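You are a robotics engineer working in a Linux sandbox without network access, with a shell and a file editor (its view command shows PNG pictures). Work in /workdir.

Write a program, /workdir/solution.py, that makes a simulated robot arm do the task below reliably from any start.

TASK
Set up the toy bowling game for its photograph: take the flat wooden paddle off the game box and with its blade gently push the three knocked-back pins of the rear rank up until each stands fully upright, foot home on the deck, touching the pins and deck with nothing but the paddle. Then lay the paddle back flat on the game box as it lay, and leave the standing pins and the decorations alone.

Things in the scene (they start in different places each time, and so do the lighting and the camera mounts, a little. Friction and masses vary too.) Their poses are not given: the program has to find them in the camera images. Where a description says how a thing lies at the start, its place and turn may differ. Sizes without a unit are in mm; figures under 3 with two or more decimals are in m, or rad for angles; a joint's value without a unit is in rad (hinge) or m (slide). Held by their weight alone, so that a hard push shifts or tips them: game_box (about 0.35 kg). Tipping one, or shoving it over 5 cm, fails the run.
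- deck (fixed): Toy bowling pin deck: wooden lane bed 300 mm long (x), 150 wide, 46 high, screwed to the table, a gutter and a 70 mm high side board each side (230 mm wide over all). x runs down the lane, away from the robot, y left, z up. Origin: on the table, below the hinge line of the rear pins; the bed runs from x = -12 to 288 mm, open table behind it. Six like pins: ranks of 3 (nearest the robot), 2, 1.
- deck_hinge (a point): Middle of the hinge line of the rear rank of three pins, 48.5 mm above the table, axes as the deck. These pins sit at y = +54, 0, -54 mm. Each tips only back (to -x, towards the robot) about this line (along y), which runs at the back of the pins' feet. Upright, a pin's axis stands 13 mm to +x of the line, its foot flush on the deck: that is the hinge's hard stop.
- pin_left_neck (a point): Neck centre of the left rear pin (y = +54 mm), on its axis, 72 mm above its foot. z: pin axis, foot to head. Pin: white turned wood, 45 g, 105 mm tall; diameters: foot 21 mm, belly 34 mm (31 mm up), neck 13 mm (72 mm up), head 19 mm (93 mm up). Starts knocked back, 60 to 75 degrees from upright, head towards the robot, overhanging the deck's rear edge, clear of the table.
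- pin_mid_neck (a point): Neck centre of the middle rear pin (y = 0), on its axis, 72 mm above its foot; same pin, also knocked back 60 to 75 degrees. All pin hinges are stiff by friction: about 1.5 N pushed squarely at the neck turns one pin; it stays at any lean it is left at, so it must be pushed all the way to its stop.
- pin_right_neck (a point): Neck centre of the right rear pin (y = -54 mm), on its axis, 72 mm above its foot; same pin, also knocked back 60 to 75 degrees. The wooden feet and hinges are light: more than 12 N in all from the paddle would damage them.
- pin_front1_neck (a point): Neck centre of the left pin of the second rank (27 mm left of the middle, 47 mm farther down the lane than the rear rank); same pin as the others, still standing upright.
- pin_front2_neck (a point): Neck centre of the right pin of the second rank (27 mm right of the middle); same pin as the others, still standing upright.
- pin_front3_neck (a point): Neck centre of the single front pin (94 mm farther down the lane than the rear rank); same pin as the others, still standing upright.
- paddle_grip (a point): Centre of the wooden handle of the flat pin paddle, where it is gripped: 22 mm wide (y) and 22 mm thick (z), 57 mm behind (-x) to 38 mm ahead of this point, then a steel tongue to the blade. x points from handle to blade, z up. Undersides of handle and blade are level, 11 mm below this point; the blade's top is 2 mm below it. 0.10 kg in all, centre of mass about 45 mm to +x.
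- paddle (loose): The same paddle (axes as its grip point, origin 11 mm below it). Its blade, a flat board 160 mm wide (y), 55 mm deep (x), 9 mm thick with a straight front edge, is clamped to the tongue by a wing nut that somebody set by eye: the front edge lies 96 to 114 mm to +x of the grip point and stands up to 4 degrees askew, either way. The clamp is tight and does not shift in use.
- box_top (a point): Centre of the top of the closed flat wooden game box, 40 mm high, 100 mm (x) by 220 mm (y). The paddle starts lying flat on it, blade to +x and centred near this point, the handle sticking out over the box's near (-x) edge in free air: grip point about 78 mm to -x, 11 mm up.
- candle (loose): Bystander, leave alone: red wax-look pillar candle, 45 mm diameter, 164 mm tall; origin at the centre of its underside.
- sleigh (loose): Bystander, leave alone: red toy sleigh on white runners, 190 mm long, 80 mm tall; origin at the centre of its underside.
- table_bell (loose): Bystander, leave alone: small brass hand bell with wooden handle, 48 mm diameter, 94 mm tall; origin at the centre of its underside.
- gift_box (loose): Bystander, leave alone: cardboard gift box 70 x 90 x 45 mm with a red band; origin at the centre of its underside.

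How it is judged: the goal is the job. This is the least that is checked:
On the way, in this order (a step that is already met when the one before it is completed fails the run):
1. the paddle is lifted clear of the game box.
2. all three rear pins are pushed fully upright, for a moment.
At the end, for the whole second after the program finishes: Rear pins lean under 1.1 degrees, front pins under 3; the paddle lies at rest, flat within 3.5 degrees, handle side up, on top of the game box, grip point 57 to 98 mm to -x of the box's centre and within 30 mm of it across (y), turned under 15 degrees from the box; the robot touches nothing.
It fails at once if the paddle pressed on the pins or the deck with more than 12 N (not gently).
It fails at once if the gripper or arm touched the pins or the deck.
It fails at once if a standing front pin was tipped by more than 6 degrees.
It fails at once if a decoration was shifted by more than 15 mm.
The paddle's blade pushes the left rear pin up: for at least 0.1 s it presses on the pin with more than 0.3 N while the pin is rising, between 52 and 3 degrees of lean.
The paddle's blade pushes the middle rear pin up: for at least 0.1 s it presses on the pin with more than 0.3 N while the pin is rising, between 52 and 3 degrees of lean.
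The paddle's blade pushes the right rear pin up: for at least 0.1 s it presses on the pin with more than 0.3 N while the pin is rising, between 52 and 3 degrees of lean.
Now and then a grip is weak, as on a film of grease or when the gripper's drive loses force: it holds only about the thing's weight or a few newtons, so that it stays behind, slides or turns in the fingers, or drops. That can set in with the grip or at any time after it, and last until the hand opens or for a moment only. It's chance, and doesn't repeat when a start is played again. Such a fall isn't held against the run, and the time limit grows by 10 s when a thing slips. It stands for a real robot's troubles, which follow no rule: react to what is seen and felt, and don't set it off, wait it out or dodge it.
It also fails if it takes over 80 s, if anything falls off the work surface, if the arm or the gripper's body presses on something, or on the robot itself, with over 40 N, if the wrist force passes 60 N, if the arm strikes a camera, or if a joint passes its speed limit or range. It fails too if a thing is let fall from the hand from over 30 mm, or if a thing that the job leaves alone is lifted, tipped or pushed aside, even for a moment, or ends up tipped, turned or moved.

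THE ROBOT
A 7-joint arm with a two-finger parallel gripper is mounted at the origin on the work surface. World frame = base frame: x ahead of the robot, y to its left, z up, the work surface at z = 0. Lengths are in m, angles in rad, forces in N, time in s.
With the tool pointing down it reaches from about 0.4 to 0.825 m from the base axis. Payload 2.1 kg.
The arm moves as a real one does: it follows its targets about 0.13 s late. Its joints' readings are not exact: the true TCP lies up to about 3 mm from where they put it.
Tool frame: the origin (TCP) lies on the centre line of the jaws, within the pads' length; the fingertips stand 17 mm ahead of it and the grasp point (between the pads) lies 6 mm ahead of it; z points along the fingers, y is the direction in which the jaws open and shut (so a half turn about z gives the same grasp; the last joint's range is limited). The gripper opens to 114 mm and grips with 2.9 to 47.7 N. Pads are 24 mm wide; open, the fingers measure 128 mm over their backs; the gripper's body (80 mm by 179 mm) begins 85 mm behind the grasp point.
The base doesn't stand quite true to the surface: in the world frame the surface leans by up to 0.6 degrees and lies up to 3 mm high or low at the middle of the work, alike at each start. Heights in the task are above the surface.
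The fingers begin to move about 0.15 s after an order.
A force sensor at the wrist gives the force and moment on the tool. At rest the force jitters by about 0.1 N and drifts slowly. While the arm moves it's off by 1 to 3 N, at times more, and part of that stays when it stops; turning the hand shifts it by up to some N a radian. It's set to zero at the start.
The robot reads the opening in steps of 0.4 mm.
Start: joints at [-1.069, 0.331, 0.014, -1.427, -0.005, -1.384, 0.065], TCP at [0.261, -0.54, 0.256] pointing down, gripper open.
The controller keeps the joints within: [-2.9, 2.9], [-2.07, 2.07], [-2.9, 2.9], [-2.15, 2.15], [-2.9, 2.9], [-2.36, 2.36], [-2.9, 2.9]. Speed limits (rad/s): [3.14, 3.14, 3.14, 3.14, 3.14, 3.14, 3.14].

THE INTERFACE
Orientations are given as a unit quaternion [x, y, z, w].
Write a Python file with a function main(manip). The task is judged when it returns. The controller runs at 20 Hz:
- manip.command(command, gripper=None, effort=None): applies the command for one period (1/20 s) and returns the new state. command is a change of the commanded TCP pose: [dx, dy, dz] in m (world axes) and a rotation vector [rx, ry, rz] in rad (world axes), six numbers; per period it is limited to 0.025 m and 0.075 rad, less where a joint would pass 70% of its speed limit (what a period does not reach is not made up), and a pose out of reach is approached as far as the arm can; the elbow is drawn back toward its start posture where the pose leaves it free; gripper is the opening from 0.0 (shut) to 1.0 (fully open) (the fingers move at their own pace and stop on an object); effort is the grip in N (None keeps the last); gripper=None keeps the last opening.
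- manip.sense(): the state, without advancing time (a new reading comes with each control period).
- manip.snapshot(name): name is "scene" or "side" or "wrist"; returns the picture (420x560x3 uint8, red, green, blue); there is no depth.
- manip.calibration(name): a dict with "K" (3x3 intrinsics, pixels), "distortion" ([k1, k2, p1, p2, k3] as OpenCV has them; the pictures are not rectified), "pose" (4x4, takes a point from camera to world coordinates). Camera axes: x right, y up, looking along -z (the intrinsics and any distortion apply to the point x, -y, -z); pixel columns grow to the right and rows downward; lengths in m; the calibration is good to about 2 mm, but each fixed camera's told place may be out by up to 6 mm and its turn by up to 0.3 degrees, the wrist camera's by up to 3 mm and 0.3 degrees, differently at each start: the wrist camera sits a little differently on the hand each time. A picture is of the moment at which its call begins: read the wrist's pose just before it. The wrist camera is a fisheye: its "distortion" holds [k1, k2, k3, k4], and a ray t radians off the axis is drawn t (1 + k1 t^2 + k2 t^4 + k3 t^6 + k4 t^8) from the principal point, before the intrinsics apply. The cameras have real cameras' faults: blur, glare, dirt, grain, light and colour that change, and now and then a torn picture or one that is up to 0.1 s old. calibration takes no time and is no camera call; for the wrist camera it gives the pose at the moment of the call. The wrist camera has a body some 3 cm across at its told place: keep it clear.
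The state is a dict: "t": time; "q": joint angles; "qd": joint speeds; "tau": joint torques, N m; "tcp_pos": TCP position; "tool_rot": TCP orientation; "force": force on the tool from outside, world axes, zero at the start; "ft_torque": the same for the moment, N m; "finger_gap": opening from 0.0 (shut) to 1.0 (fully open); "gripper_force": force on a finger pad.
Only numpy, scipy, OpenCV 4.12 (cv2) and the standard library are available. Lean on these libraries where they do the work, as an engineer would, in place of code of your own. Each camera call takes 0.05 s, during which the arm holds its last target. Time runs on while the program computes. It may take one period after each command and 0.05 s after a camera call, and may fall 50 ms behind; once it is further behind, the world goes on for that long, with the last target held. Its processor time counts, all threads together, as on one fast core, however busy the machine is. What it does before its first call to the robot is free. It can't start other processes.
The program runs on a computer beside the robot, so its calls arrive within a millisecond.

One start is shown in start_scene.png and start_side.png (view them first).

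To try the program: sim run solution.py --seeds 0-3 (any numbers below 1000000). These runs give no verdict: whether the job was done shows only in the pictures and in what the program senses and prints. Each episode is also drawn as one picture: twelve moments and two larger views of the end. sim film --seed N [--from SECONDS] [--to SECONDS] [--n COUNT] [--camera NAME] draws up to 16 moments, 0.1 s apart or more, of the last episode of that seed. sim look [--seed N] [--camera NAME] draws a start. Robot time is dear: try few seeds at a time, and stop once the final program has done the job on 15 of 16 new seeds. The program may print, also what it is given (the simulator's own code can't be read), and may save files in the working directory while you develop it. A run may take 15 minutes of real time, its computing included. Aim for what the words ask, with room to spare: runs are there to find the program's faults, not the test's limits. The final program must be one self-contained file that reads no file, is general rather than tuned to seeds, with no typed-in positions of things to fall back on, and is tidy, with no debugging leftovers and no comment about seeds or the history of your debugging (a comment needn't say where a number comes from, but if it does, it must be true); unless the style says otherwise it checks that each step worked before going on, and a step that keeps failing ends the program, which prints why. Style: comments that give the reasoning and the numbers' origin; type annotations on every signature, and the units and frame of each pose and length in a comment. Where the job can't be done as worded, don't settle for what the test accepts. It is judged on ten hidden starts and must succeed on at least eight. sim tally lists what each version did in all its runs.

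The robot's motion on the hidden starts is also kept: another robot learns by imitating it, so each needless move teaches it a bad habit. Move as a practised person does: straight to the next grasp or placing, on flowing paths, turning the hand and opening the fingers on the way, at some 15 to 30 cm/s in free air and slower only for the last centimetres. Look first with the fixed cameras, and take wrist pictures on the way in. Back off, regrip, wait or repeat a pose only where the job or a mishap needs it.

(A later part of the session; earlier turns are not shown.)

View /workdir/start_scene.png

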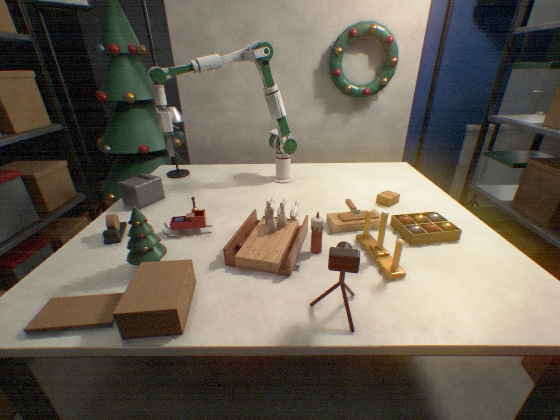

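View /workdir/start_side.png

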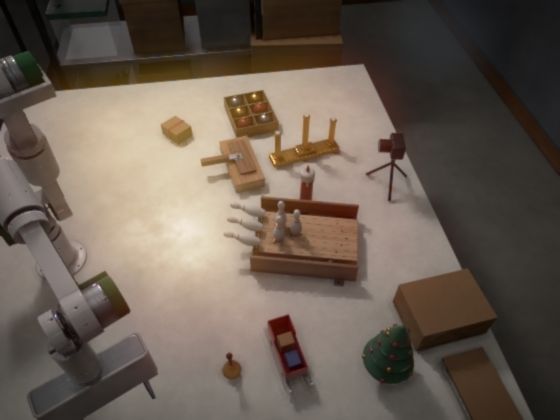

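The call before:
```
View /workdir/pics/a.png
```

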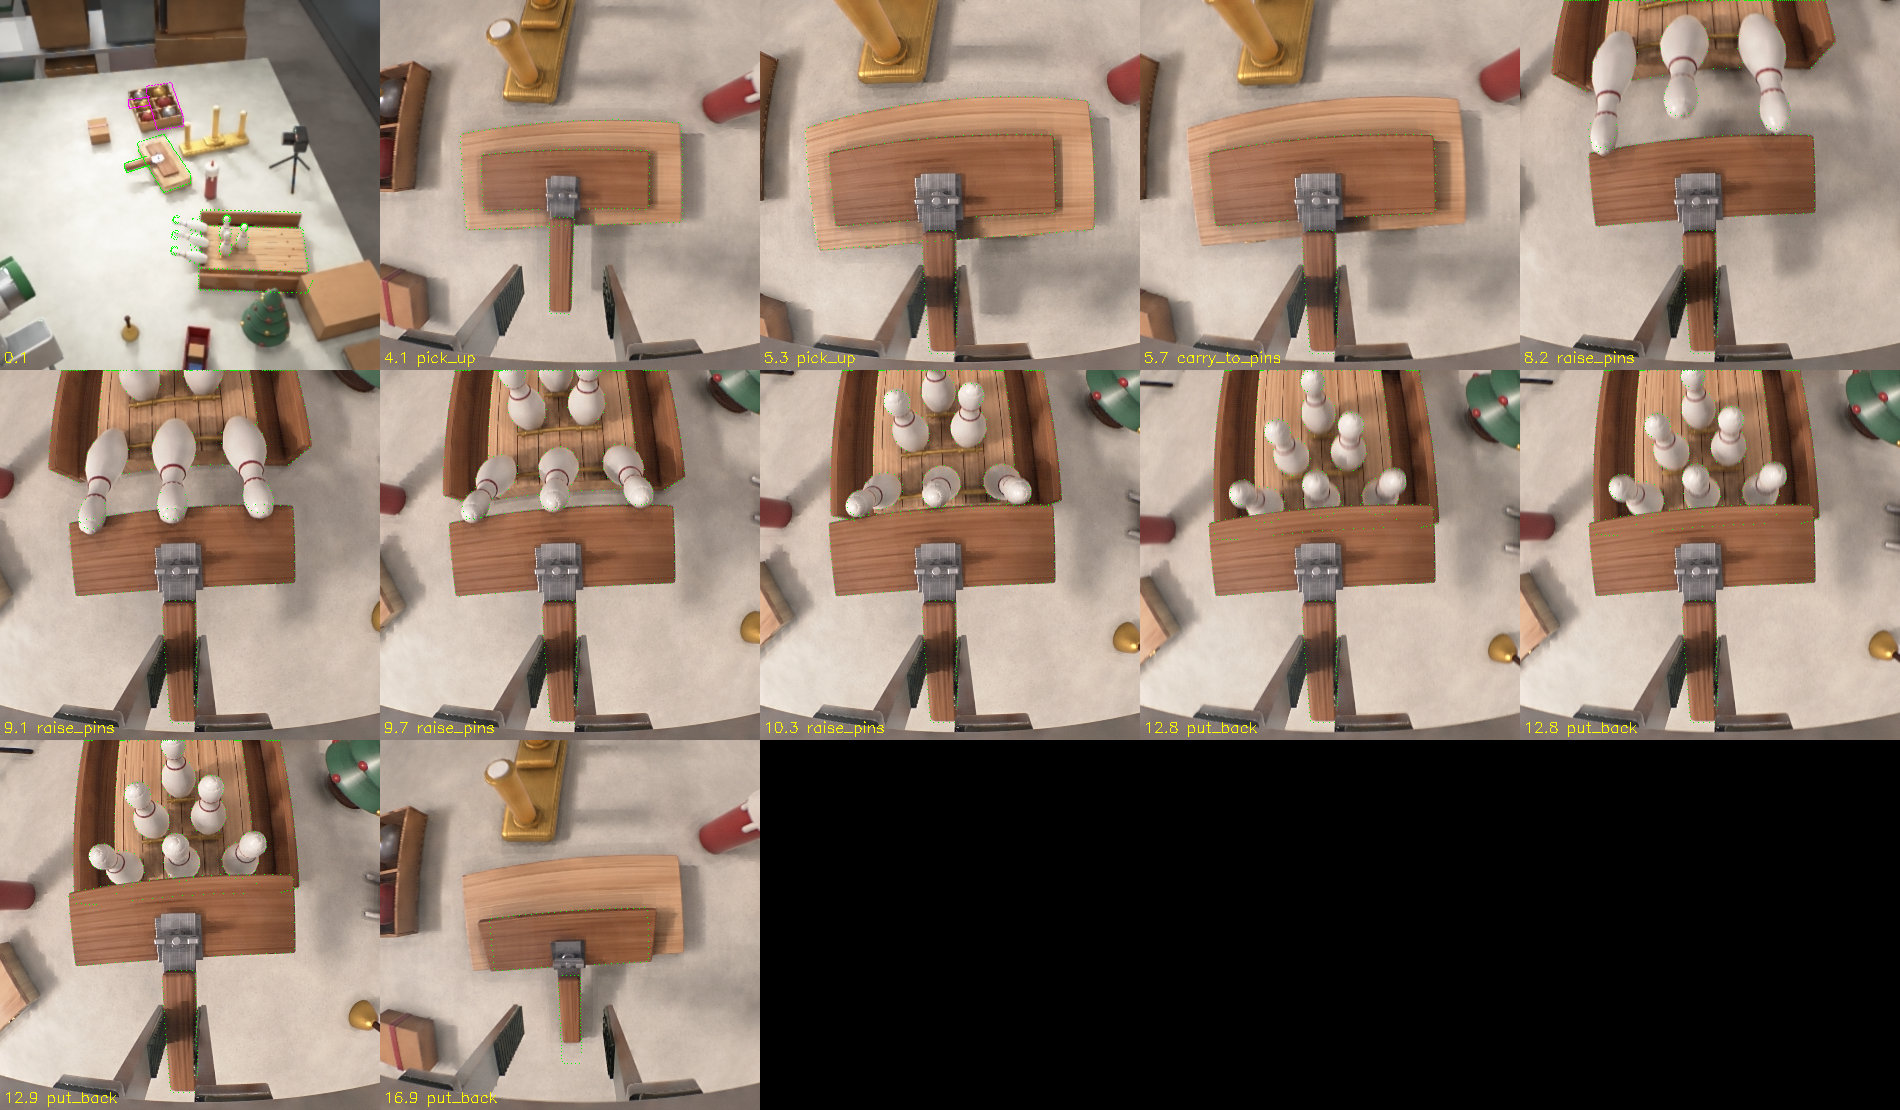

